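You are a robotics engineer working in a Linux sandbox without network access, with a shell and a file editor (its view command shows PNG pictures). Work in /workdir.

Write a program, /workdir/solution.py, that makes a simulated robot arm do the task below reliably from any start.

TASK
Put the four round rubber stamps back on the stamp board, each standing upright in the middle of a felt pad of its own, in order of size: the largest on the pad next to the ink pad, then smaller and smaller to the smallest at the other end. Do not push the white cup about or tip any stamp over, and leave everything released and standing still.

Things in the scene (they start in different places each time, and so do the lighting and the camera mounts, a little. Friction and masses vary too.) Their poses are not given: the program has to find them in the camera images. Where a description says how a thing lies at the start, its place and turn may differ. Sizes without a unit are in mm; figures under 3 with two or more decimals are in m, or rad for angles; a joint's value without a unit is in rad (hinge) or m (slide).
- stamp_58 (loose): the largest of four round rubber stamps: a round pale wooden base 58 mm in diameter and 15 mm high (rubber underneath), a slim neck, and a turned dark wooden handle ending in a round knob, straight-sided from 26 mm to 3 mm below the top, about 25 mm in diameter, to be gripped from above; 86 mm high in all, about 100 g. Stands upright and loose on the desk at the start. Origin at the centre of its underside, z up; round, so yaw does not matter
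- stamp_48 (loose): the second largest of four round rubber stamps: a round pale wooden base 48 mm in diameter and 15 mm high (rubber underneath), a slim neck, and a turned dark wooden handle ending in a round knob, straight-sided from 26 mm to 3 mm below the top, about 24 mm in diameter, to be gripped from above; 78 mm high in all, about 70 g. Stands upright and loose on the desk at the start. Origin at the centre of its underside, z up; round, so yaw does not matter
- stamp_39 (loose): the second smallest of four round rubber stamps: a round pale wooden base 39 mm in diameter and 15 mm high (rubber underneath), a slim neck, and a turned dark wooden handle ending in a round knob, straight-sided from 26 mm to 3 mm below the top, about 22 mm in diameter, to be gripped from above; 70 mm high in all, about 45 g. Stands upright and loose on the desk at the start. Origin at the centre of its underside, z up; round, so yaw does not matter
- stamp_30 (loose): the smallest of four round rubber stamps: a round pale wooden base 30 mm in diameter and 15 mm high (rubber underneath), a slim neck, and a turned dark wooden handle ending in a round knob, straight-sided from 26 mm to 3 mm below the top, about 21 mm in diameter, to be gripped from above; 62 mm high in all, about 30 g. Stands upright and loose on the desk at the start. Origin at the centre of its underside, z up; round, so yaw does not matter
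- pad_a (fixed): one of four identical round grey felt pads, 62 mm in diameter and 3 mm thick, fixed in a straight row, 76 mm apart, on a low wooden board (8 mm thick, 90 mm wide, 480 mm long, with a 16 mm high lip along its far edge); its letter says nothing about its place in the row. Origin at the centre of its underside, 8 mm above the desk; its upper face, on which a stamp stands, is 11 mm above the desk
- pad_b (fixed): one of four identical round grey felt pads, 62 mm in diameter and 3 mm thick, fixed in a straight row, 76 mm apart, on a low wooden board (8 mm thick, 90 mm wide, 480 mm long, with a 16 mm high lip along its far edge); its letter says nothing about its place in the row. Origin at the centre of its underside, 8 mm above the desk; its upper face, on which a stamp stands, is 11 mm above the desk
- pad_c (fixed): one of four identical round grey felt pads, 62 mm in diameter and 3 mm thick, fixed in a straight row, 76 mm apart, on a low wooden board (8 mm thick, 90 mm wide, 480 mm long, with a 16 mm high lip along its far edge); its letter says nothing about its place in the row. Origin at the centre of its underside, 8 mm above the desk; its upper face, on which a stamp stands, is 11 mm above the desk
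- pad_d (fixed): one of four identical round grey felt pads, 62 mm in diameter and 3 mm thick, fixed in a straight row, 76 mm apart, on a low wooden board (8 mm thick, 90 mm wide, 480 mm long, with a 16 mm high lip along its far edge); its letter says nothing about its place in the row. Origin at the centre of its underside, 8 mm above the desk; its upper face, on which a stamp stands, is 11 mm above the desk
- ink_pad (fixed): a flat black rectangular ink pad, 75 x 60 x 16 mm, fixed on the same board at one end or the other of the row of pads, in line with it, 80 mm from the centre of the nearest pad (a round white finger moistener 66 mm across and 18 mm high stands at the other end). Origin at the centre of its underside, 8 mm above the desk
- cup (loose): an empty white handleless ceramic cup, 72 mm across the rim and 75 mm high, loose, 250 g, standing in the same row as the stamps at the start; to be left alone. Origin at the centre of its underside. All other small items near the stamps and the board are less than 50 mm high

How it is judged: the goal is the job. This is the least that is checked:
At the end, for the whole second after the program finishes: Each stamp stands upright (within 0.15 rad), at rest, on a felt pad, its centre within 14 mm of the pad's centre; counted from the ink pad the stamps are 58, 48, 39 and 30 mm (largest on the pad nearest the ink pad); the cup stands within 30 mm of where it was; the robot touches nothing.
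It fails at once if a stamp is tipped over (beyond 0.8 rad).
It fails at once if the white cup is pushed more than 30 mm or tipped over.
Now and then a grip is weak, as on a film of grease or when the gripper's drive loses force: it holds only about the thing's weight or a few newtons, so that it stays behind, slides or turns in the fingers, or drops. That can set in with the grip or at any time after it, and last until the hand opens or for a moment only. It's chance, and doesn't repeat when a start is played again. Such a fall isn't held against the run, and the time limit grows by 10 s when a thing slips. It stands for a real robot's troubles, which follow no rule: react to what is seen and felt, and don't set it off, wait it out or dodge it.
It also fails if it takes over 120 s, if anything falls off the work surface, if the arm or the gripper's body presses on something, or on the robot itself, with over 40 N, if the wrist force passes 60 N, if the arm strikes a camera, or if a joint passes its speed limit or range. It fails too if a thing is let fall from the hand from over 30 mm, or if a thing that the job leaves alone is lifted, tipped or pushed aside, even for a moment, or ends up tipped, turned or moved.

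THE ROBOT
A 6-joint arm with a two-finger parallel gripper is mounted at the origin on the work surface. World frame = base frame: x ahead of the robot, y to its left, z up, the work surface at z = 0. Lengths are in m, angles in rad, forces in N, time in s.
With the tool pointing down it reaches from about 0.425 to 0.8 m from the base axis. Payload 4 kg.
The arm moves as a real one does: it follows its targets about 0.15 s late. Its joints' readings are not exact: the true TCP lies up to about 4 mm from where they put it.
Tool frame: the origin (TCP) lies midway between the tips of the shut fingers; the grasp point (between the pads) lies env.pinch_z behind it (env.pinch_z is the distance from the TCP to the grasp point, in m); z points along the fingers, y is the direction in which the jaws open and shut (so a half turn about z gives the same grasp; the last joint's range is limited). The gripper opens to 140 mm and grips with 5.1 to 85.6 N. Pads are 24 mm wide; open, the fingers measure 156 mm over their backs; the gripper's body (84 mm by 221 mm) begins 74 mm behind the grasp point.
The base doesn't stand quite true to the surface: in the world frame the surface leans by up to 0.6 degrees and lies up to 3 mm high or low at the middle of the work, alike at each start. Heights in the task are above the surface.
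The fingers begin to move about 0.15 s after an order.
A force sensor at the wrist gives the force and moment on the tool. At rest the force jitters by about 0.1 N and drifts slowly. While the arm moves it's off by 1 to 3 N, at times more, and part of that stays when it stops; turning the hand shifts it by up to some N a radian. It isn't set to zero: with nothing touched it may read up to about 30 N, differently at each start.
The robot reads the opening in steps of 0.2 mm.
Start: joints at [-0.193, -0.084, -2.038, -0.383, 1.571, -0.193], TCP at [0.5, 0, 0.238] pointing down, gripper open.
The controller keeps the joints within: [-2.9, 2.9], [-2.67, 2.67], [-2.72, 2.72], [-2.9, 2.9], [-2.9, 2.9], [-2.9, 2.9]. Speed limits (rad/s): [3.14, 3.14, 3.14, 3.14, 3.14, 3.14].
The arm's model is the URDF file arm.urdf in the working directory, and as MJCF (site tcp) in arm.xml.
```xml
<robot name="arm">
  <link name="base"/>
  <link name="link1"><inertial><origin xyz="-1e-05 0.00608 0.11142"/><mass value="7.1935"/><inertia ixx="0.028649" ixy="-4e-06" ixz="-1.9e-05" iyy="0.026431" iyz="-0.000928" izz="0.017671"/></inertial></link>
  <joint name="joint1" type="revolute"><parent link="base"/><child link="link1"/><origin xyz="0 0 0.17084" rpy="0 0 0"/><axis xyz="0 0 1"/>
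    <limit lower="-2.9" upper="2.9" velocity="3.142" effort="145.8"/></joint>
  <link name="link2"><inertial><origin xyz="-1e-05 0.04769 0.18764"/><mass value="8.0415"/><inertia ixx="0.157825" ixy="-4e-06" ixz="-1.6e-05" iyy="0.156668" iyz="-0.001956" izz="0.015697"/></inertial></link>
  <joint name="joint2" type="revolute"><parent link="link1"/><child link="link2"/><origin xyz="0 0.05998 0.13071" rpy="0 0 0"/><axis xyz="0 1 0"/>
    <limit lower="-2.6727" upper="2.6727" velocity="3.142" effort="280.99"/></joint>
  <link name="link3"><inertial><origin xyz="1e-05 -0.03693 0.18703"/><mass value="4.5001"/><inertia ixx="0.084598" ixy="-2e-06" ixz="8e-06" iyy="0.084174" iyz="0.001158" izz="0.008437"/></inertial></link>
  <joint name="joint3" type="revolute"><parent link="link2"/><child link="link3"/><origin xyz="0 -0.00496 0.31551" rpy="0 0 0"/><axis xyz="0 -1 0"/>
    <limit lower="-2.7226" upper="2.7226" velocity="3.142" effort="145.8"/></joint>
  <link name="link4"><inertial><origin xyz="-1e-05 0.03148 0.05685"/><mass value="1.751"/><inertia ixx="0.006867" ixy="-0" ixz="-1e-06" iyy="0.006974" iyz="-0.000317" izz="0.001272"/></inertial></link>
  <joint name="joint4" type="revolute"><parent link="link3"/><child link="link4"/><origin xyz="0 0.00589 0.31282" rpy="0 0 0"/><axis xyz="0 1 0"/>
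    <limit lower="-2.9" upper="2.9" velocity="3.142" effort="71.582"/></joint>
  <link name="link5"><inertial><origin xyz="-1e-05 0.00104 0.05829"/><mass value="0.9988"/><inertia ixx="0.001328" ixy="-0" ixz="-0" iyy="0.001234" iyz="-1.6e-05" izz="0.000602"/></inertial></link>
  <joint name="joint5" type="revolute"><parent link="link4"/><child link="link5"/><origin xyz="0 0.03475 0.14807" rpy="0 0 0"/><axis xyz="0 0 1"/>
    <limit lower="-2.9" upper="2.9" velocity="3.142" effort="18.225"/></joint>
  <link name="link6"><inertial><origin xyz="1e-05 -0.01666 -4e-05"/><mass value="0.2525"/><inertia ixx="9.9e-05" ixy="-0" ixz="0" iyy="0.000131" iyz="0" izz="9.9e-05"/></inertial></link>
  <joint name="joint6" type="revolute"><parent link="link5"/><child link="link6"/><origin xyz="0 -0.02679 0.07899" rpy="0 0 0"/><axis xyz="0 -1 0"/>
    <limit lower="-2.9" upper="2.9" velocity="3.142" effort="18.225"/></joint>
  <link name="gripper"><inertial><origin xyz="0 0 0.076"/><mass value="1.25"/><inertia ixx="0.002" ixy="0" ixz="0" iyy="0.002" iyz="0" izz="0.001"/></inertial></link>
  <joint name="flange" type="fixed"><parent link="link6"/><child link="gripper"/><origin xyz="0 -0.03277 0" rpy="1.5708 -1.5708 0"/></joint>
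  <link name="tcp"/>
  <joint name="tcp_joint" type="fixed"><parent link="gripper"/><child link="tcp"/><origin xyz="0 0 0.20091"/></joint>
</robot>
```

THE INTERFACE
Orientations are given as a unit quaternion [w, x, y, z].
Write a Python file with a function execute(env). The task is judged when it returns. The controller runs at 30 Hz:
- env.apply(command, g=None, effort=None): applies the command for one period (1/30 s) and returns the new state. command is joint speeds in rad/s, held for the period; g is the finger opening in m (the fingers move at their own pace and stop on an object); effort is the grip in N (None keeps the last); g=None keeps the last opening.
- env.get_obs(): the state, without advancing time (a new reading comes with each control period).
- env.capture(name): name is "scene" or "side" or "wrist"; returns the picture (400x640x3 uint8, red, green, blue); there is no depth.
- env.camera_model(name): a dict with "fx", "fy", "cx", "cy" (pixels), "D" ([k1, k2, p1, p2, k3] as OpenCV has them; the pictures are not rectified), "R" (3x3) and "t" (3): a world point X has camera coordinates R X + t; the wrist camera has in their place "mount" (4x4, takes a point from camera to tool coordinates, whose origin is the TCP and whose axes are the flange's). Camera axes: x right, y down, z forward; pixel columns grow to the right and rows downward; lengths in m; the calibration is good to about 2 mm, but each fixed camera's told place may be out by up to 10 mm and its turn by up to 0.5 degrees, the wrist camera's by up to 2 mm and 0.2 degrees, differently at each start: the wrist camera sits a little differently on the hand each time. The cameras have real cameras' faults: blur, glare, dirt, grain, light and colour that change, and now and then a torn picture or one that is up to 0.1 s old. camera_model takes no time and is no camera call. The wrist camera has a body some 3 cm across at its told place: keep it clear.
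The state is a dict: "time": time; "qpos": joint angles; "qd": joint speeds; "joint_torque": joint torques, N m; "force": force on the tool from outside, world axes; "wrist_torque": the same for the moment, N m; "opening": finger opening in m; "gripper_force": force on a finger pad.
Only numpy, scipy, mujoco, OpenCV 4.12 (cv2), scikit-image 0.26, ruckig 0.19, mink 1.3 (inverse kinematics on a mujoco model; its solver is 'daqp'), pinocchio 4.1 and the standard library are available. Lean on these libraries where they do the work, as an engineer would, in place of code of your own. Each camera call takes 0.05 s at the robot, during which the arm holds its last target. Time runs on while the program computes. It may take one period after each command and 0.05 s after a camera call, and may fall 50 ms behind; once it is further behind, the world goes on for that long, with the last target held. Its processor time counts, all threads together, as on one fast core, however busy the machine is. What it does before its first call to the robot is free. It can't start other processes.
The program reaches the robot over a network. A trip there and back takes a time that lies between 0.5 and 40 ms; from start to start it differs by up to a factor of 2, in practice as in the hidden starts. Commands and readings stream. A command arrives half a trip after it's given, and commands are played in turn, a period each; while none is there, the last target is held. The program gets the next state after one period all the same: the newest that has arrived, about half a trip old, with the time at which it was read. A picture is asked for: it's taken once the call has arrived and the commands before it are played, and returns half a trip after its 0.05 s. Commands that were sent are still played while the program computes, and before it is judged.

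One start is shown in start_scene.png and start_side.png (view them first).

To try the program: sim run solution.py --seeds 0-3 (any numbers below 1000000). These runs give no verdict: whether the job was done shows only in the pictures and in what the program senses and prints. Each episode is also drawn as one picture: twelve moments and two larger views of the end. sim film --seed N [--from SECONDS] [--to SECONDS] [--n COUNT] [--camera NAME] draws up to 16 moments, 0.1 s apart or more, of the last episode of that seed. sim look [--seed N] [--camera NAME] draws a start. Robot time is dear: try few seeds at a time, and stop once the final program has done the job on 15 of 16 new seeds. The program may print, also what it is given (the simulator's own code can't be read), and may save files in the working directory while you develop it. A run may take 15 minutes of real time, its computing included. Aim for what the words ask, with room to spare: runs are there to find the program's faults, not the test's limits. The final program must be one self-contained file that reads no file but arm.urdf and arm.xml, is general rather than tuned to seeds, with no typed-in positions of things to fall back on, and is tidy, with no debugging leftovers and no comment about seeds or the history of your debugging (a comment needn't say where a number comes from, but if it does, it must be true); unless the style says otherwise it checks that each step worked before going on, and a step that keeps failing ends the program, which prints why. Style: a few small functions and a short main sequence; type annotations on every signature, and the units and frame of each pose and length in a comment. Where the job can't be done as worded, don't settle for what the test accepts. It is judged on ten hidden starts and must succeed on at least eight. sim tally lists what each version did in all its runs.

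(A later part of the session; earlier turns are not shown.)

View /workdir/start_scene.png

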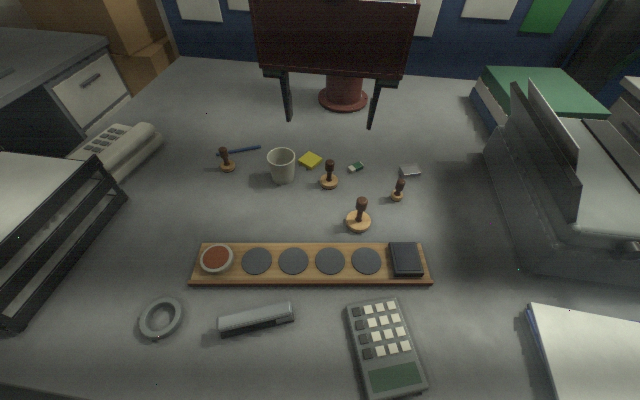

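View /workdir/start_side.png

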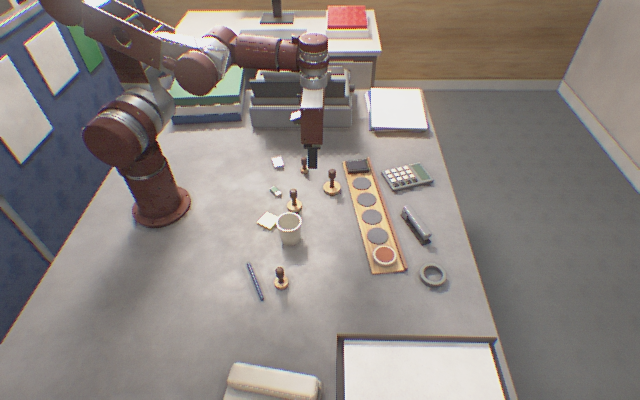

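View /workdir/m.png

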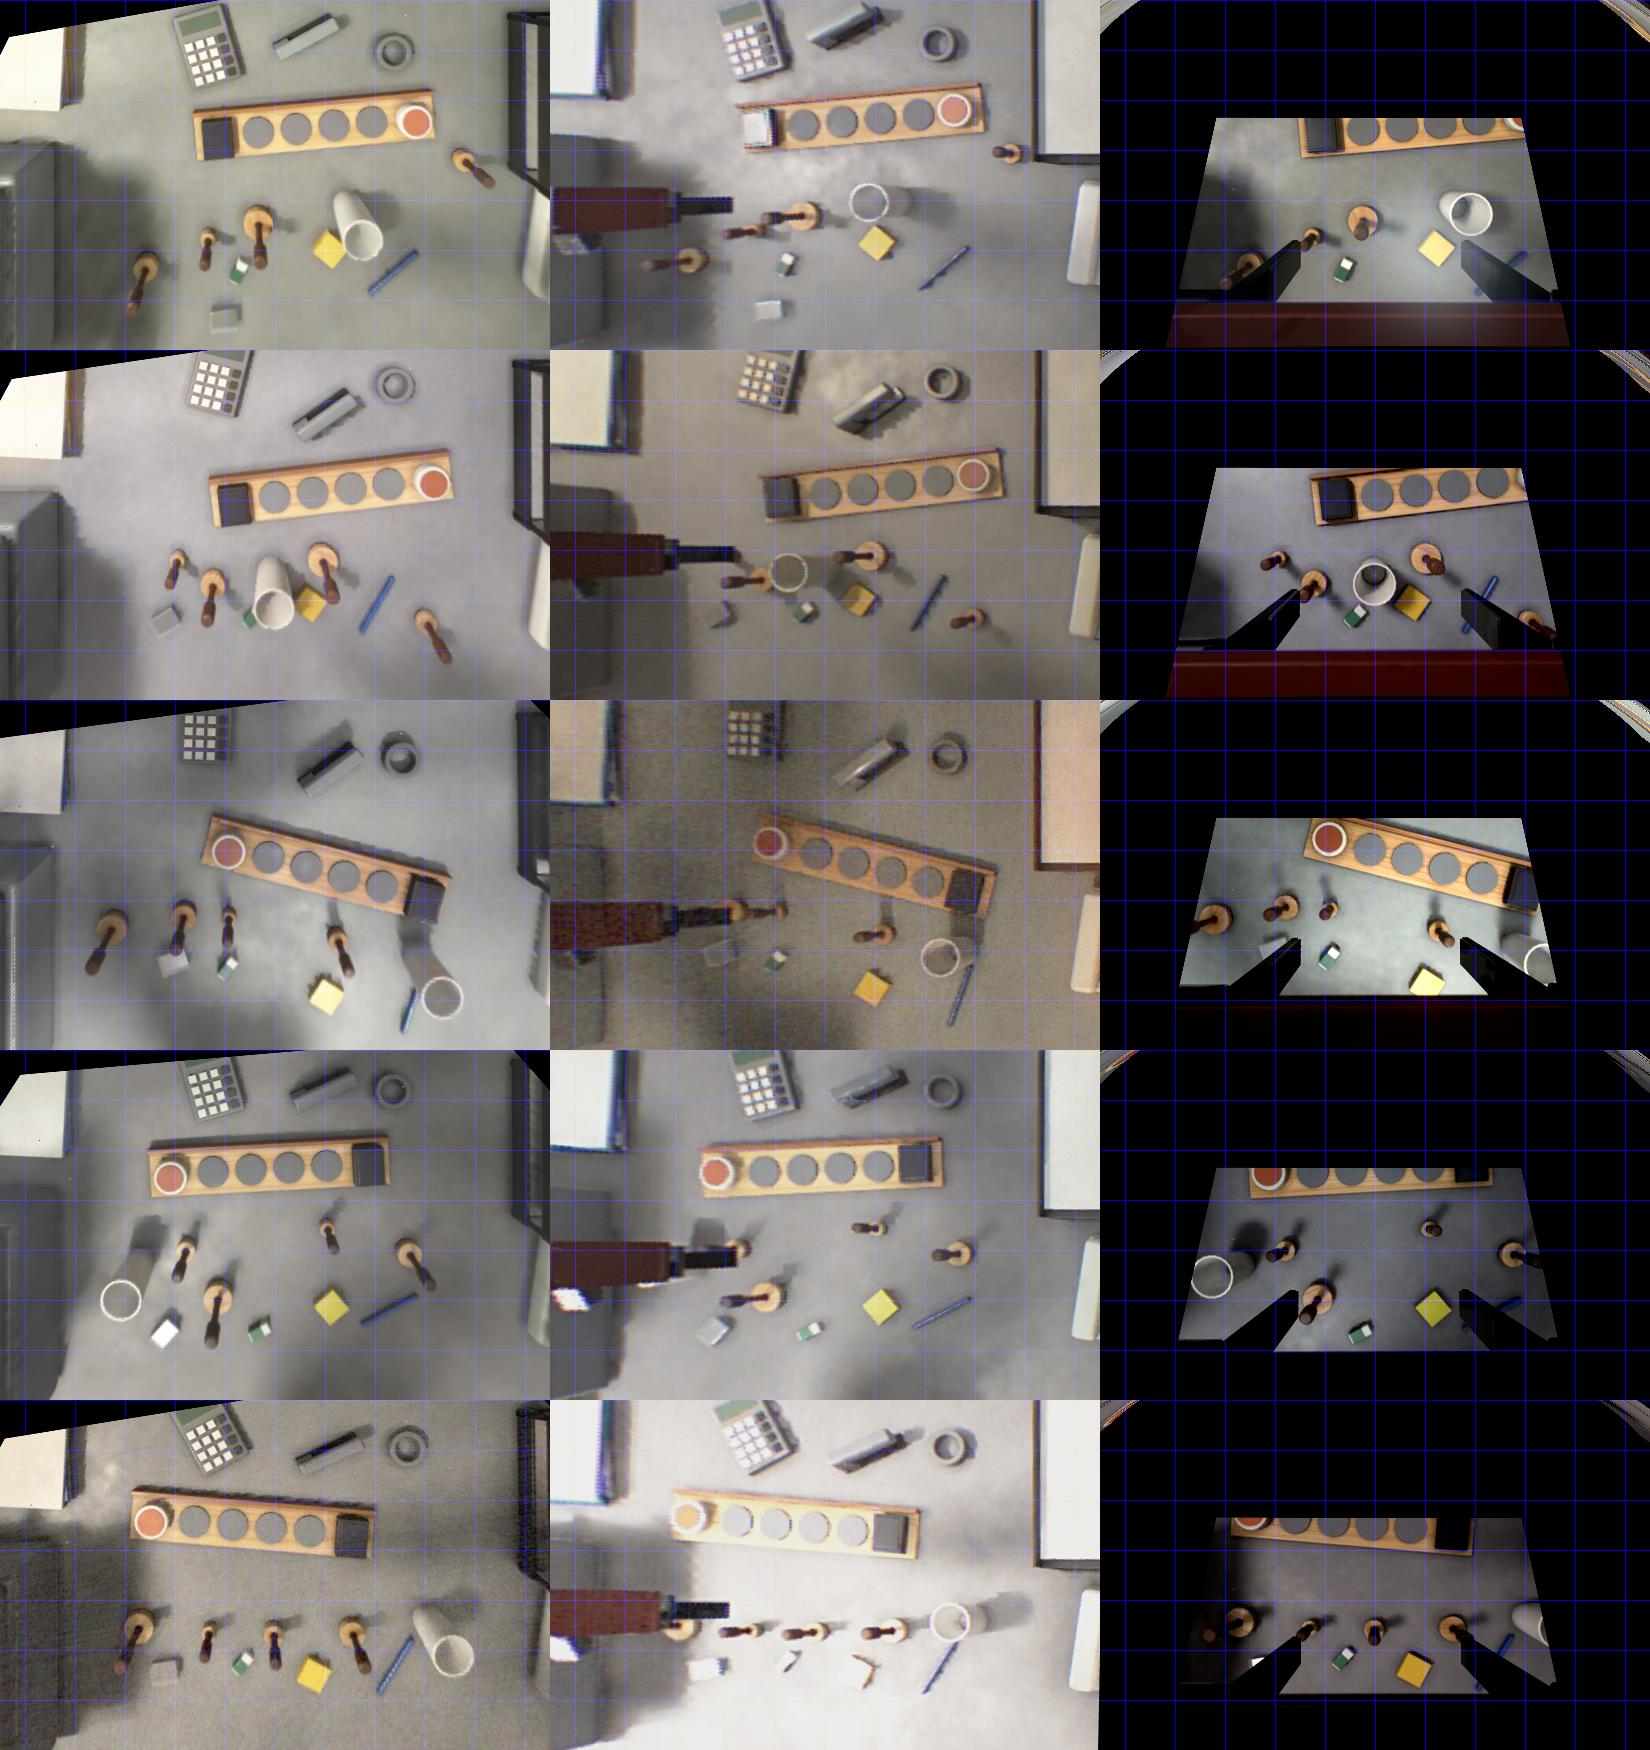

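```bash
cd /workdir; cat > t2.py <<'E'
import pickle,glob,cv2,numpy as np
fs=sorted(glob.glob('data/s*.pkl')); R=[pickle.load(open(f,'rb')) for f in fs]
cr=[(0,6,70,270),(1,6,70,270),(2,6,70,220),(3,6,550,215),(4,6,90,260),(4,2,80,200),(2,2,60,170),(4,6,385,270)]
o=[];o2=[]
for s,i,u,v in cr:
    im=R[s][i][1]; u=max(u,60); p=im[v-60:v+60,u-60:u+60]; o.append(cv2.resize(p,None,fx=4,fy=4,interpolation=cv2.INTER_CUBIC))
a=np.vstack([np.hstack(o[:4]),np.hstack(o[4:])])
cv2.imwrite('m.png',a[...,::-1])
rows=[]
for r in R:
  row=[]
  for i in (2,6):
    im=cv2.GaussianBlur(r[i][1].astype('f4'),(0,0),1)
    g=np.median(im[:330].reshape(-1,3),0); n=(im+8)/(g+8)*g.mean(); L=np.log(n)
    row+= [np.clip((L[...,0]-L[...,2])*250,0,255), np.clip((L[...,0]-L[...,1])*500,0,255)]
  rows.append(np.hstack(row))
cv2.imwrite('m2.png',cv2.resize(np.vstack(rows),None,fx=.75,fy=.75))
E
python t2.py
```

View /workdir/m.png

View /workdir/m2.png

```text
[ WARN:0@4.908] global loadsave.cpp:1063 imwrite_ Unsupported depth image for selected encoder is fallbacked to CV_8U.
```

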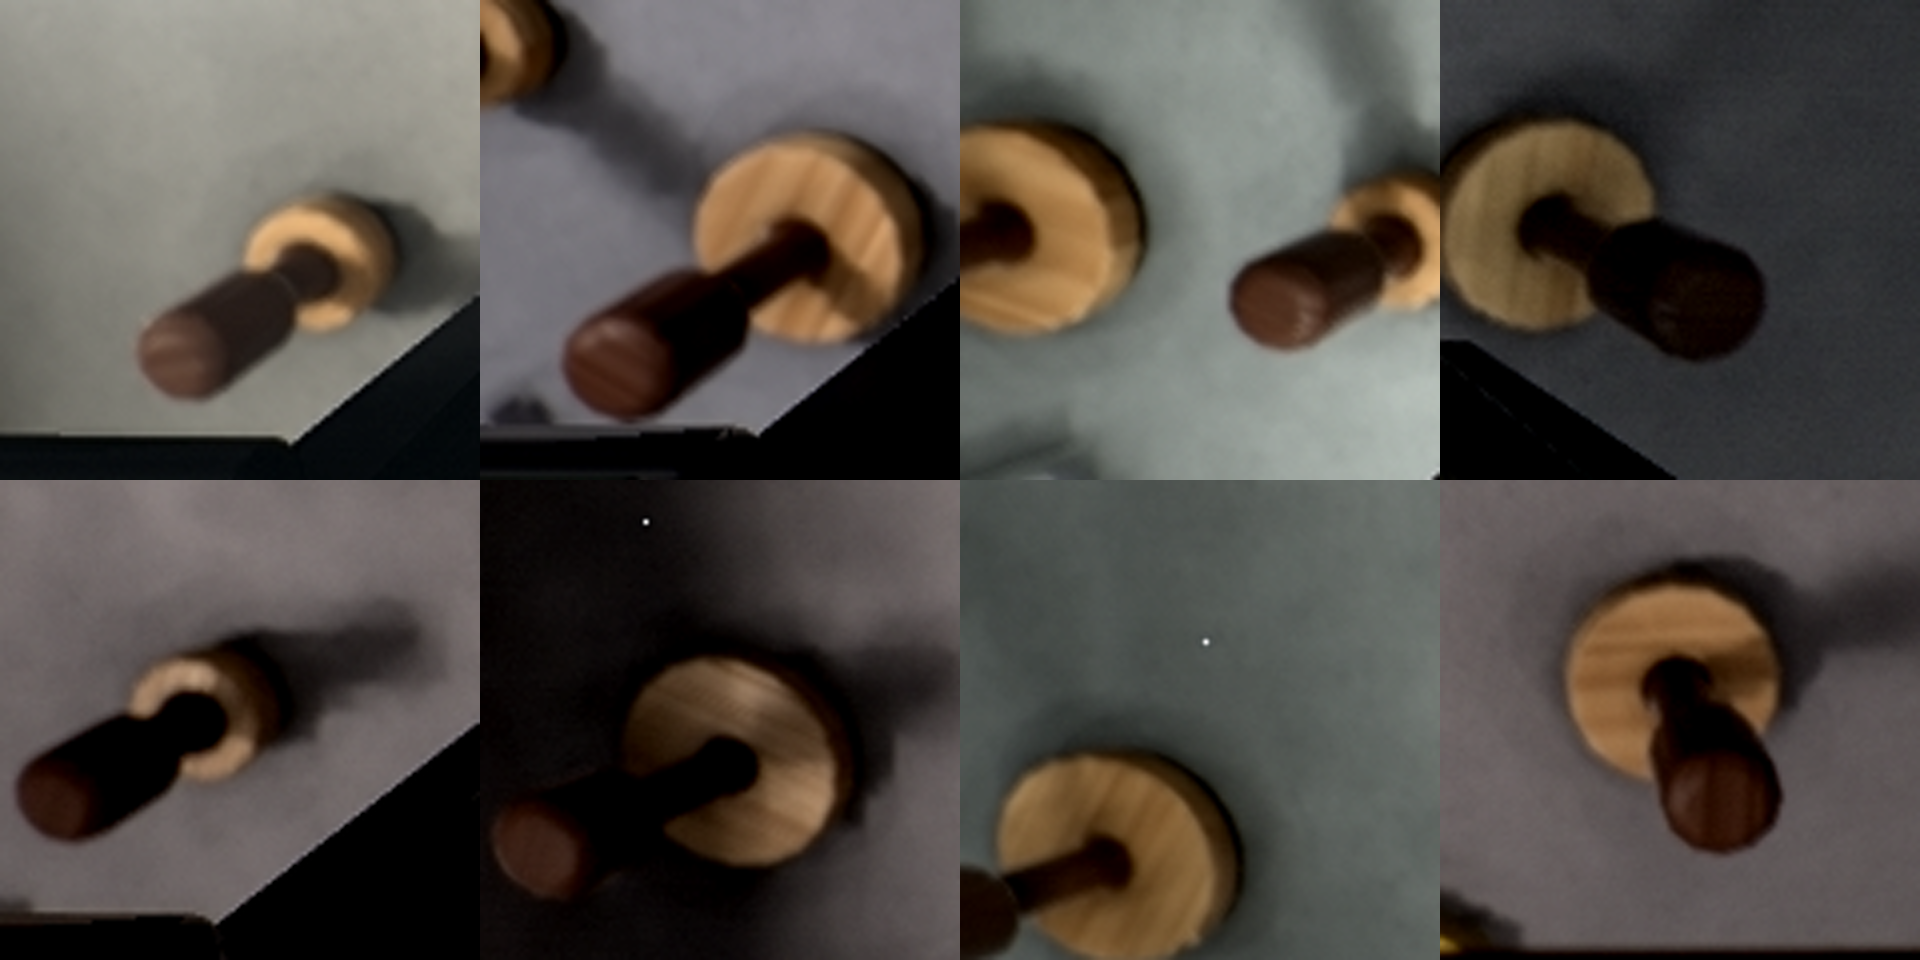

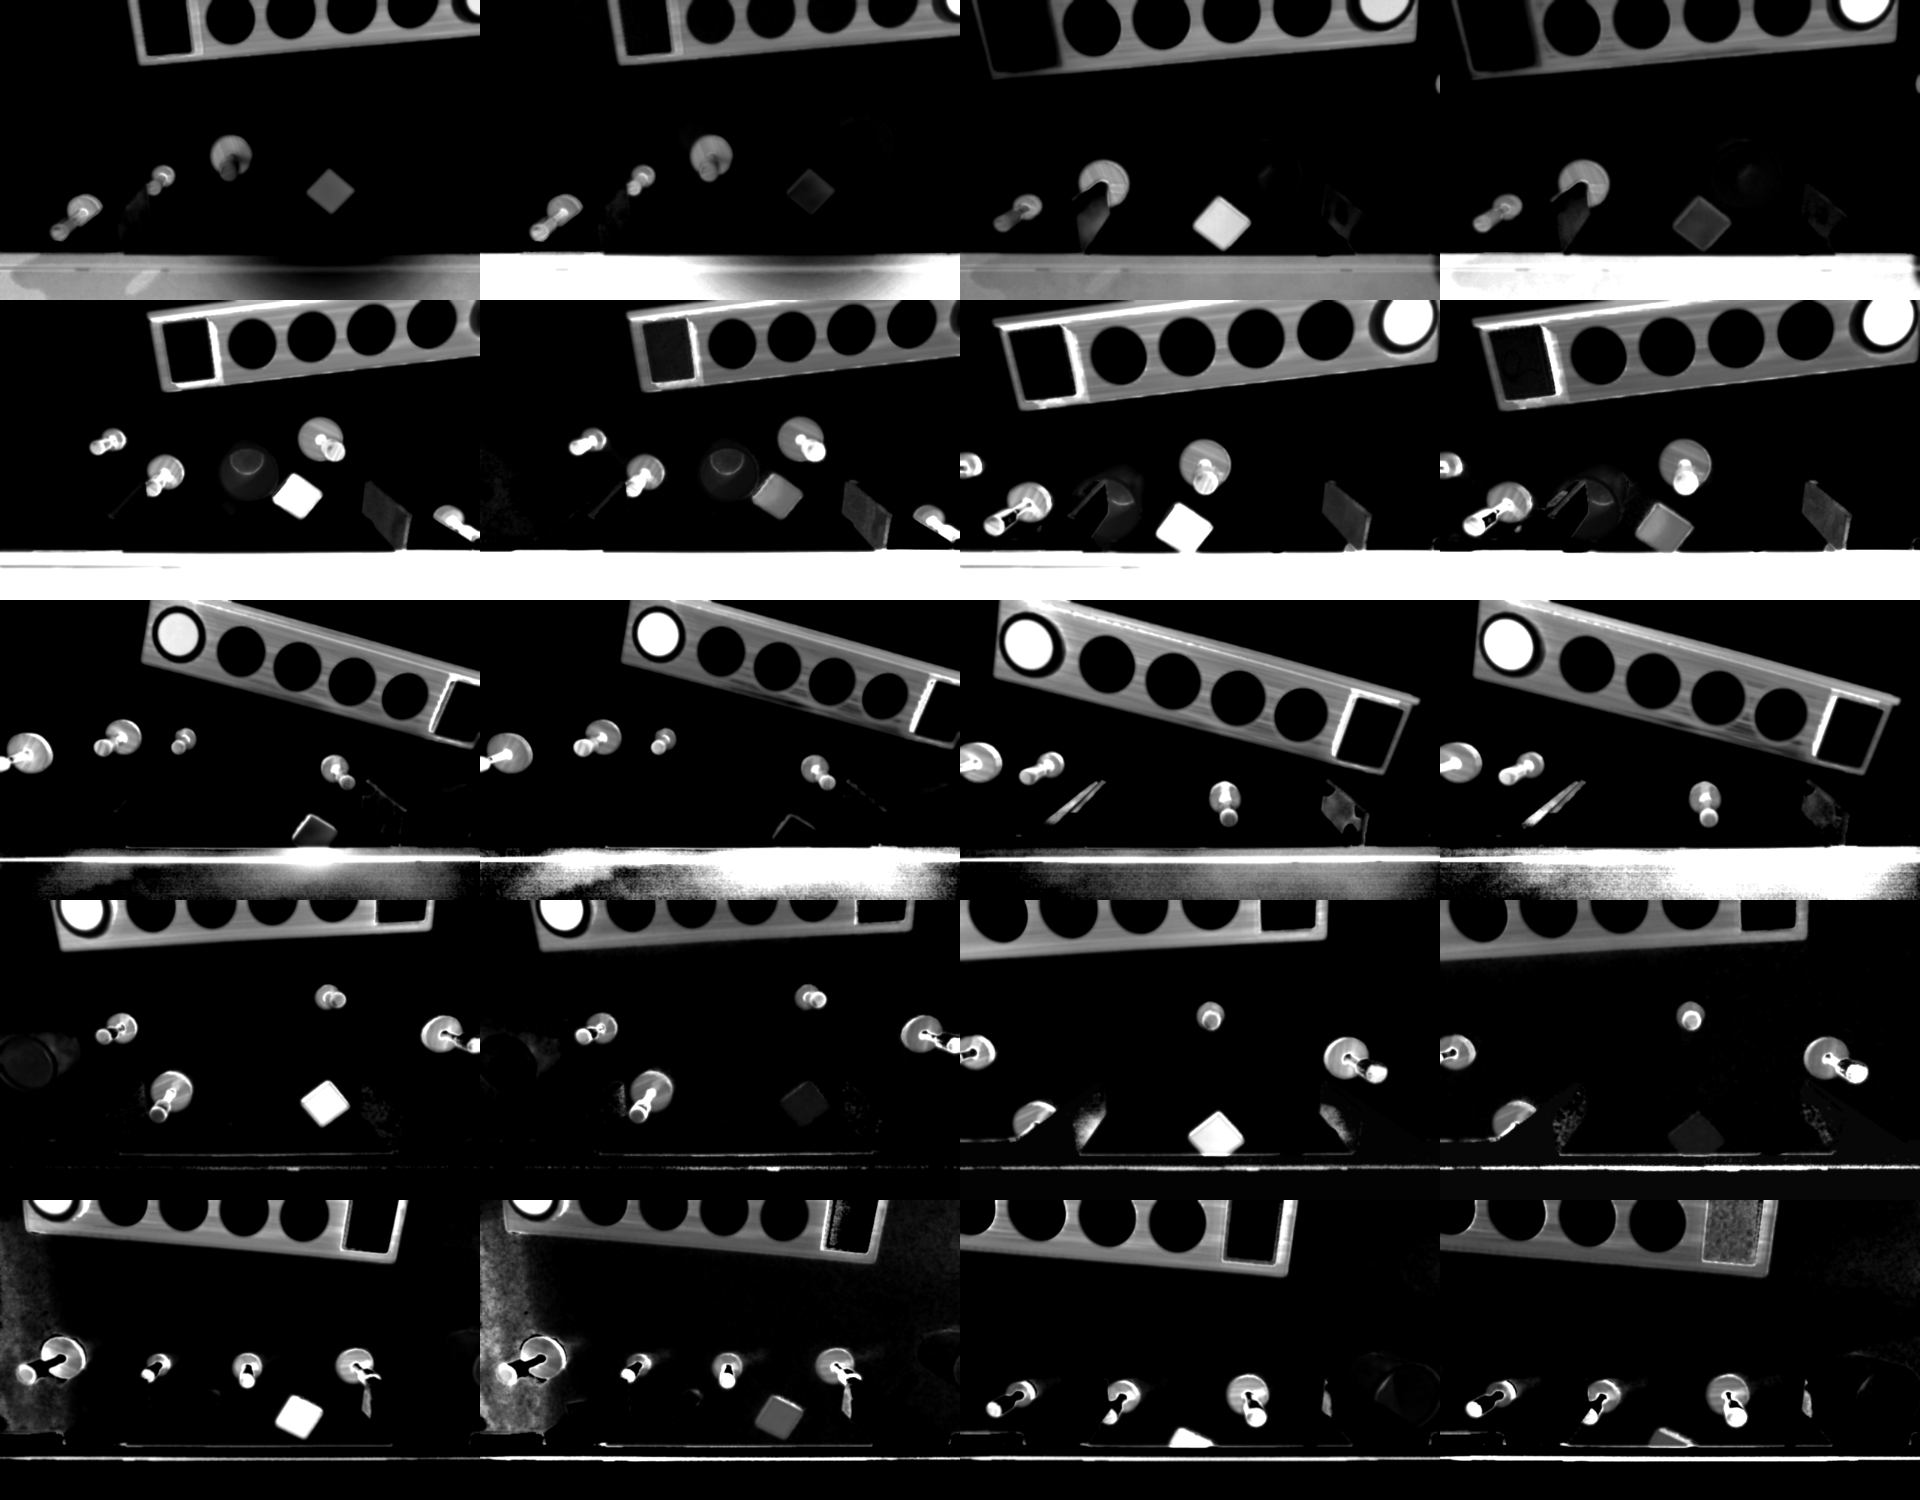

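```bash
cd /workdir; cat > solution.py <<'E'
"""Put four rubber stamps on the felt pads of their board, the largest next to the ink pad.

Everything is found with the wrist camera, as level circles of known radius and height.
Units are m, rad, N and s. Positions are in the world frame unless a comment says otherwise.
A "pose" is [x, y, z, yaw] of the TCP with the tool pointing down; at yaw 0 the jaws move
along world y and the wrist camera is on the far (+x) side of the hand.
"""
import itertools
from dataclasses import dataclass, field
from typing import Any, Callable, NamedTuple

import cv2
import mink
import mujoco
import numpy as np
import ruckig
from scipy import ndimage, optimize
from scipy.spatial.transform import Rotation
from skimage.feature import peak_local_max
from skimage.graph import route_through_array

Array = np.ndarray


class Stamp(NamedTuple):
    name: str
    radius: float  # m, of the base
    knob: float  # m, radius of the knob
    height: float  # m, in all


STAMPS = (Stamp("stamp_58", 0.029, 0.0125, 0.086), Stamp("stamp_48", 0.024, 0.012, 0.078),
          Stamp("stamp_39", 0.0195, 0.011, 0.070), Stamp("stamp_30", 0.015, 0.0105, 0.062))

# Sizes of things, m; heights are above the desk unless noted.
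BASE_TOP = 0.015  # above the stamp's underside
PAD_RADIUS, PAD_TOP = 0.031, 0.011
PAD_OFFSETS = 0.076 * np.array([-1.5, -0.5, 0.5, 1.5])  # along the board from its middle
END_OFFSET, END_TOP = 0.194, 0.025  # the same for the ink pad and the moistener; their height
BOARD_HALF = np.array([0.24, 0.045])  # half length, half width
CUP_RADIUS, CUP_TOP, CUP_WALL = 0.036, 0.075, 0.004

# Motion. Lengths in m; heights above the desk.
PERIOD = 1 / 30  # s
YAW_LEVER = 0.2  # m of path that one rad of yaw counts as
FAST, CARRY, LOWER, TOUCH = 0.35, 0.15, 0.03, 0.01  # m/s
HOVER_Z = 0.135  # TCP height at which the empty hand clears everything in the work area
CARRY_Z = 0.058  # height of a carried stamp's underside: just above the small items
GRIP_DEPTH = 0.028  # TCP below the top of the knob
APPROACH_OPENING, WIDE_OPENING = 0.05, 0.14
GRIP_FORCE, CONTACT_FORCE = 20.0, 5.0  # N
PLACE_TOLERANCE = 0.005  # stamp's centre from pad's centre
MAX_ATTEMPTS = 5  # per stamp

# Survey poses, in a fan over the arm's reach: (distance from the base axis in m, bearing in rad).
SURVEY = ((0.46, 0.0), (0.46, 0.55), (0.6, 0.3), (0.6, -0.05), (0.6, -0.4), (0.46, -0.55))
SURVEY_Z, BOARD_VIEW_Z = 0.28, 0.17  # m, TCP heights

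# Vision.
WARM, LIGHT, VALID = 0, 1, 2  # channels of View.image
EDGE_SCALE = 0.04  # change per pixel from which an edge counts almost in full
MIN_STAMP_SCORE, MIN_PAD_SCORE, MIN_CUP_SCORE = 0.3, 0.45, 0.2


class Failure(Exception):
    """A step that could not be done."""


# ---------------------------------------------------------------------------------- vision

class View(NamedTuple):
    image: Array  # undistorted; channels WARM (red minus blue), LIGHT, VALID (not the hand)
    projection: Array  # 3x4, world point in m to pixel
    eye: Array  # m, the camera's position
    focal: float  # pixels


class Grid(NamedTuple):
    """A level raster: cell [i, j] lies at origin + step * (i, j), in m."""
    origin: Array
    step: float
    shape: tuple[int, int]

    def xy(self, index: Any) -> Array:
        return self.origin + self.step * np.asarray(index, float)

    def index(self, xy: Array) -> Array:
        return (xy - self.origin) / self.step

    def points(self) -> Array:
        return self.xy(np.moveaxis(np.indices(self.shape), 0, -1))


def grid_around(centre: Array, half: Any, step: float) -> Grid:
    """Raster of cells of `step` m that reaches `half` m (x, y) to each side of `centre`."""
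    cells = np.round(np.ones(2) * half / step).astype(int)
    return Grid(centre - cells * step, step, tuple(2 * cells + 1))


REACH = grid_around(np.array([0.53, 0.0]), (0.3, 0.5), 0.0015)  # the desk within the arm's reach


def hand_mask(shape: tuple[int, int], tool_to_pixel: Array, opening: float) -> Array:
    """1 where the wrist picture shows the scene, 0 where it shows the hand."""
    inner = opening / 2 - 0.002
    boxes = [((-0.046, 0.046), (-0.11, 0.11), (-0.09, -0.082))]  # m, tool frame: the body
    boxes += [((-0.015, 0.015), (side * inner, side * (inner + 0.016)), (-0.085, 0.003))
              for side in (-1, 1)]
    mask = np.ones(shape, np.uint8)
    for box in boxes:
        corners = np.array([(*corner, 1.0) for corner in itertools.product(*box)]) @ tool_to_pixel.T
        cv2.fillConvexPoly(mask, cv2.convexHull(np.int32(corners[:, :2] / corners[:, 2:])), 0)
    return mask


def make_view(picture: Array, camera: dict, tool: Array, opening: float) -> View:
    """Prepare a wrist picture taken with the tool at `tool` (4x4, tool to world)."""
    matrix = np.array([[camera["fx"], 0, camera["cx"]], [0, camera["fy"], camera["cy"]], [0, 0, 1]])
    tool_to_pixel = matrix @ np.linalg.inv(camera["mount"])[:3]
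    valid = hand_mask(picture.shape[:2], tool_to_pixel, opening)
    rgb = cv2.GaussianBlur(cv2.undistort(np.float32(picture), matrix, camera["D"]), (0, 0), 0.8) + 6
    rgb = np.sqrt(rgb / np.median(rgb[::4, ::4][valid[::4, ::4] > 0], axis=0))  # the grey desk is 1
    image = np.dstack([rgb[..., 0] - rgb[..., 2], rgb.mean(axis=2), valid]).astype(np.float32)
    return View(image, tool_to_pixel @ np.linalg.inv(tool), (tool @ camera["mount"])[:3, 3], camera["fx"])


def rectify(view: View, grid: Grid, z: float) -> Array:
    """The view as it falls on `grid` at height z (m)."""
    cell_to_world = np.array([[0, grid.step, grid.origin[0]], [grid.step, 0, grid.origin[1]],
                              [0, 0, z], [0, 0, 1]])
    return cv2.warpPerspective(view.image, view.projection @ cell_to_world, grid.shape[::-1],
                               flags=cv2.INTER_LINEAR | cv2.WARP_INVERSE_MAP)


def circle_score(view: View, grid: Grid, channel: int, z: float, radius: float,
                 sign: int, half: int = 0) -> Array:
    """For each cell, the share of a circle (height z, radius in m) about it that is seen as an edge.

    `sign` is +1 if the channel is higher inside the circle, -1 if lower. `half` is +1 to count
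    only the half away from the camera, -1 for the half towards it, and 0 for the whole circle.
    """
    flat = rectify(view, grid, z)
    cells_per_pixel = (view.eye[2] - z) / view.focal / grid.step
    outward = np.array(np.gradient(flat[..., channel])) * np.float32(-sign * cells_per_pixel)
    outward *= cv2.erode(flat[..., VALID], np.ones((5, 5))) / np.sqrt((outward ** 2).sum(0) + EDGE_SCALE ** 2)
    if half:
        away = np.indices(grid.shape) - grid.index(view.eye[:2])[:, None, None]
        outward *= half * (outward * away).sum(0) > 0
    reach = int(radius / grid.step) + 2
    offsets = np.indices((2 * reach + 1,) * 2) - reach
    distance = np.hypot(*offsets)
    ring = np.clip(1 - abs(distance - radius / grid.step), 0, None)
    kernels = np.float32(offsets / np.maximum(distance, 1) * ring / ring.sum())
    return sum(cv2.filter2D(component, -1, kernel, borderType=cv2.BORDER_CONSTANT)
               for component, kernel in zip(outward, kernels))


def stamp_score(view: View, grid: Grid, stamp: Stamp, floor: float) -> Array:
    """For each cell, how well `stamp` standing upright there at height `floor` (m) fits the view."""
    base = circle_score(view, grid, WARM, floor + BASE_TOP, stamp.radius, 1)
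    top = floor + stamp.height
    knob = (circle_score(view, grid, LIGHT, top - 0.003, stamp.knob, -1, 1)
            + circle_score(view, grid, LIGHT, top - 0.026, stamp.knob, -1, -1))
    return (base + knob) / 2


def peak(score: Array, grid: Grid) -> tuple[Array, float]:
    """Place (x, y in m) and value of the highest score."""
    return grid.xy(np.unravel_index(score.argmax(), score.shape)), float(score.max())


def sample(raster: Array, grid: Grid, xy: Array) -> Array:
    """Values of `raster` at the places xy (..., 2) in m."""
    return ndimage.map_coordinates(raster, np.moveaxis(grid.index(xy), -1, 0), order=1)


class Board(NamedTuple):
    centre: Array  # m, (x, y) of the middle of the row of pads
    angle: float  # rad, direction of the row; leads away from the ink pad once that is known
    desk: float  # m, height of the desk

    def along(self, offsets: Any) -> Array:
        """Places (x, y in m) on the row's line, at `offsets` m from its middle."""
        return self.centre + np.multiply.outer(offsets, [np.cos(self.angle), np.sin(self.angle)])

    def covers(self, xy: Array, margin: float = 0.0) -> Array:
        """Whether the places xy (..., 2) are on the board, grown by `margin` m."""
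        cos, sin = np.cos(self.angle), np.sin(self.angle)
        return (abs((xy - self.centre) @ [[cos, -sin], [sin, cos]]) < BOARD_HALF + margin).all(-1)

    def floor(self, xy: Array) -> float:
        """Height (m) of what a stamp at xy stands on."""
        return self.desk + (PAD_TOP if self.covers(xy) else 0.0)

    def yaw(self) -> float:
        """Yaw (rad) of the hand with its jaws along the row."""
        return self.angle % np.pi - np.pi / 2


def find_board(views: list[View]) -> Board:
    """Rough place of the board: the best row of four pads in the survey views."""
    score = np.max([circle_score(view, REACH, WARM, PAD_TOP, PAD_RADIUS, -1) for view in views], axis=0)
    score = ndimage.maximum_filter(score, 3)
    pads = REACH.xy(peak_local_max(score, min_distance=20, num_peaks=8))
    rows = [Board((a + b) / 2, np.arctan2(*(b - a)[::-1]), 0.0) for a, b in itertools.combinations(pads, 2)]
    fits = [sample(score, REACH, row.along(PAD_OFFSETS)).mean() for row in rows]
    if max(fits, default=0.0) < MIN_PAD_SCORE:
        raise Failure("the row of felt pads is not to be seen")
    return rows[int(np.argmax(fits))]


def refine_board(view: View, rough: Board) -> Board:
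    """Fit the row of pads in a close view; their known spacing gives the desk's height."""
    z = rough.desk + PAD_TOP
    seen = []
    for xy in rough.along(PAD_OFFSETS):
        grid = grid_around(xy, PAD_RADIUS + 0.02, 0.0005)
        place, score = peak(circle_score(view, grid, WARM, z, PAD_RADIUS, -1), grid)
        if score < MIN_PAD_SCORE:
            raise Failure("a felt pad is not to be seen from close by")
        seen.append(place)
    direction, centre = np.polyfit(PAD_OFFSETS, seen, 1)
    shrink = 1 / np.linalg.norm(direction)
    middle = view.eye + (np.r_[centre, z] - view.eye) * shrink
    return Board(middle[:2], np.arctan2(direction[1], direction[0]), middle[2] - PAD_TOP)


def orient_board(views: list[View], board: Board) -> Board:
    """Point the row away from the ink pad, which unlike the moistener is neither round nor coloured."""
    z = board.desk + END_TOP
    moistener = []
    for end in board.along([-END_OFFSET, END_OFFSET]):
        grid = grid_around(end, 0.045, 0.001)
        middle = np.linalg.norm(grid.points() - end, axis=-1) < 0.01
        moistener.append(max(max(circle_score(view, grid, WARM, z, radius, 1)[middle].max()
                                 for radius in (0.024, 0.026, 0.028)) for view in views))
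    if abs(moistener[0] - moistener[1]) < 0.2:
        raise Failure("cannot tell the ink pad from the moistener")
    return board if moistener[1] > moistener[0] else board._replace(angle=board.angle + np.pi)


def find_cup(views: list[View], board: Board) -> Array:
    """Place (x, y in m) of the cup, from its bright rim."""
    z = board.desk + CUP_TOP
    rims = [circle_score(view, REACH, LIGHT, z, CUP_RADIUS, 1)
            + circle_score(view, REACH, LIGHT, z, CUP_RADIUS - CUP_WALL, -1) for view in views]
    best_two = np.sort([ndimage.maximum_filter(rim / 2, 3) for rim in rims], axis=0)[-2:].mean(axis=0)
    place, score = peak(best_two * ~board.covers(REACH.points(), 0.02), REACH)
    if score < MIN_CUP_SCORE:
        raise Failure("the cup is not to be seen")
    return place


def find_stamps(views: list[View], board: Board) -> dict[Stamp, Array]:
    """Places (x, y in m) of the four stamps standing on the desk."""
    scores = np.array([np.max([stamp_score(view, REACH, stamp, board.desk) for view in views], axis=0)
                       for stamp in STAMPS]) * ~board.covers(REACH.points())
    cells = peak_local_max(scores.max(axis=0), min_distance=25, num_peaks=6)
    fits = ndimage.maximum_filter(scores, (1, 5, 5))[:, cells[:, 0], cells[:, 1]]
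    rows, columns = optimize.linear_sum_assignment(fits, maximize=True)
    if len(rows) < len(STAMPS) or fits[rows, columns].min() < MIN_STAMP_SCORE:
        raise Failure("not all four stamps are to be seen")
    return {STAMPS[row]: REACH.xy(cells[column]) for row, column in zip(rows, columns)}
E
cat > t3.py <<'E'
import pickle,glob,cv2,numpy as np,time
from solution import *
np.set_printoptions(precision=3,suppress=True,linewidth=150)
rows=[]
for f in sorted(glob.glob('data/s*.pkl')):
    r=pickle.load(open(f,'rb')); t0=time.process_time()
    V=[make_view(x[1],x[2],x[3],.14) for x in r[2:]]
    b=find_board(V); print(b); b=refine_board(V[1],b); b=orient_board(V,b); print(b)
    z=b.desk+CUP_TOP
    rims = [circle_score(view, REACH, LIGHT, z, CUP_RADIUS, 1)+ circle_score(view, REACH, LIGHT, z, CUP_RADIUS - CUP_WALL, -1) for view in V]
    bt=np.sort([ndimage.maximum_filter(rim / 2, 3) for rim in rims], axis=0)[-2:].mean(axis=0)* ~b.covers(REACH.points(), 0.02)
    c=peak_local_max(bt,min_distance=20,num_peaks=3); print('cup',REACH.xy(c).tolist(),bt[c[:,0],c[:,1]])
    scores = np.array([np.max([stamp_score(view, REACH, stamp, b.desk) for view in V], axis=0) for stamp in STAMPS]) * ~b.covers(REACH.points())
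    c=peak_local_max(scores.max(axis=0), min_distance=25, num_peaks=6)
    print(np.c_[REACH.xy(c),ndimage.maximum_filter(scores, (1, 5, 5))[:, c[:, 0], c[:, 1]].T],time.process_time()-t0)
    im=r[2][1].copy(); im[...,1][V[0].image[...,2]<.5]+=60
    rows.append(np.hstack([im]+[np.repeat(np.clip(a[:400][::-1,::-1,None]*400,0,255),3,2).astype('u1') for a in (bt,scores.max(0))]))
cv2.imwrite('m.png',np.vstack(rows)[...,::-1])
E
python t3.py
```

View /workdir/m.png

```text
Board(centre=array([ 0.65 , -0.091]), angle=np.float64(1.6632472568566357), desk=0.0)
Board(centre=array([ 0.651, -0.09 ]), angle=np.float64(4.800658541329097), desk=np.float64(-0.0025063040475490246))
cup [[0.48800000000000004, -0.15749999999999997], [0.7565, 0.09300000000000003], [0.77, 0.1305]] [0.361 0.109 0.099]
[[ 0.584 -0.387  0.13   0.294  0.485  0.23 ]
 [ 0.467  0.021  0.251  0.324  0.252  0.152]
 [ 0.715 -0.289  0.08   0.09   0.19   0.269]
 [ 0.502 -0.159  0.158  0.194  0.235  0.261]
 [ 0.707  0.357  0.259  0.224  0.2    0.169]
 [ 0.712 -0.198  0.15   0.24   0.246  0.209]] 9.114653617
Board(centre=array([ 0.622, -0.118]), angle=np.float64(-1.4521508950011959), desk=0.0)
Board(centre=array([ 0.624, -0.117]), angle=np.float64(-1.453572423182423), desk=np.float64(-0.0024073981883335656))
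cup [[0.45500000000000007, 0.0015000000000000013], [0.7970000000000002, 0.06450000000000006], [0.74, -0.08999999999999997]] [0.14  0.08  0.072]
[[ 0.485  0.188  0.129  0.174  0.444  0.681]
 [ 0.487 -0.097  0.577  0.34   0.209  0.19 ]
 [ 0.694 -0.312  0.128  0.151  0.256  0.37 ]
 [ 0.73  -0.071  0.258  0.26   0.289  0.318]
 [ 0.695  0.398  0.161  0.233  0.304  0.249]
 [ 0.675 -0.153  0.139  0.195  0.25   0.29 ]] 9.60373544
Board(centre=array([ 0.571, -0.1  ]), angle=np.float64(-1.8206371882345485), desk=0.0)
Board(centre=array([ 0.573, -0.1  ]), angle=np.float64(1.322681626731791), desk=np.float64(-0.004660651944810901))
cup [[0.7835000000000001, -0.22499999999999998], [0.6155, -0.28049999999999997], [0.686, 0.07949999999999996]] [0.092 0.083 0.082]
[[ 0.487  0.087  0.194  0.324  0.525  0.748]
 [ 0.49   0.174  0.421  0.636  0.363  0.255]
 [ 0.619 -0.135  0.251  0.299  0.257  0.219]
 [ 0.631 -0.088  0.246  0.294  0.263  0.203]
 [ 0.467  0.294  0.116  0.144  0.256  0.286]
 [ 0.608 -0.194  0.266  0.231  0.162  0.15 ]] 8.869446228000001
Board(centre=array([0.661, 0.007]), angle=np.float64(1.6244360981217119), desk=0.0)
Board(centre=array([0.662, 0.009]), angle=np.float64(1.6228071040318315), desk=np.float64(-0.003349646656260131))
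cup [[0.4670000000000001, 0.26999999999999996], [0.7235, 0.10949999999999999], [0.7985, 0.09000000000000002]] [0.144 0.112 0.095]
[[ 0.542 -0.105  0.163  0.193  0.426  0.808]
 [ 0.502  0.174  0.16   0.365  0.686  0.433]
 [ 0.494 -0.265  0.364  0.452  0.244  0.197]
 [ 0.701  0.21   0.141  0.161  0.305  0.339]
 [ 0.722 -0.201  0.187  0.233  0.261  0.339]
 [ 0.715 -0.024  0.225  0.283  0.331  0.32 ]] 8.921596823000002
Board(centre=array([0.654, 0.044]), angle=np.float64(1.4854776350925079), desk=0.0)
Board(centre=array([0.655, 0.044]), angle=np.float64(1.4849133095437295), desk=np.float64(-0.0032894552092886838))
cup [[0.7325000000000002, 0.05250000000000005], [0.746, 0.08549999999999996], [0.7325000000000002, -0.08549999999999996]] [0.111 0.099 0.088]
[[ 0.681 -0.188  0.147  0.182  0.219  0.309]
 [ 0.718  0.235  0.116  0.134  0.257  0.295]
 [ 0.725  0.364  0.235  0.295  0.248  0.223]
 [ 0.487  0.205  0.128  0.177  0.237  0.278]
 [ 0.697 -0.008  0.174  0.233  0.268  0.275]
 [ 0.715  0.164  0.199  0.234  0.266  0.242]] 8.277617139999997
```

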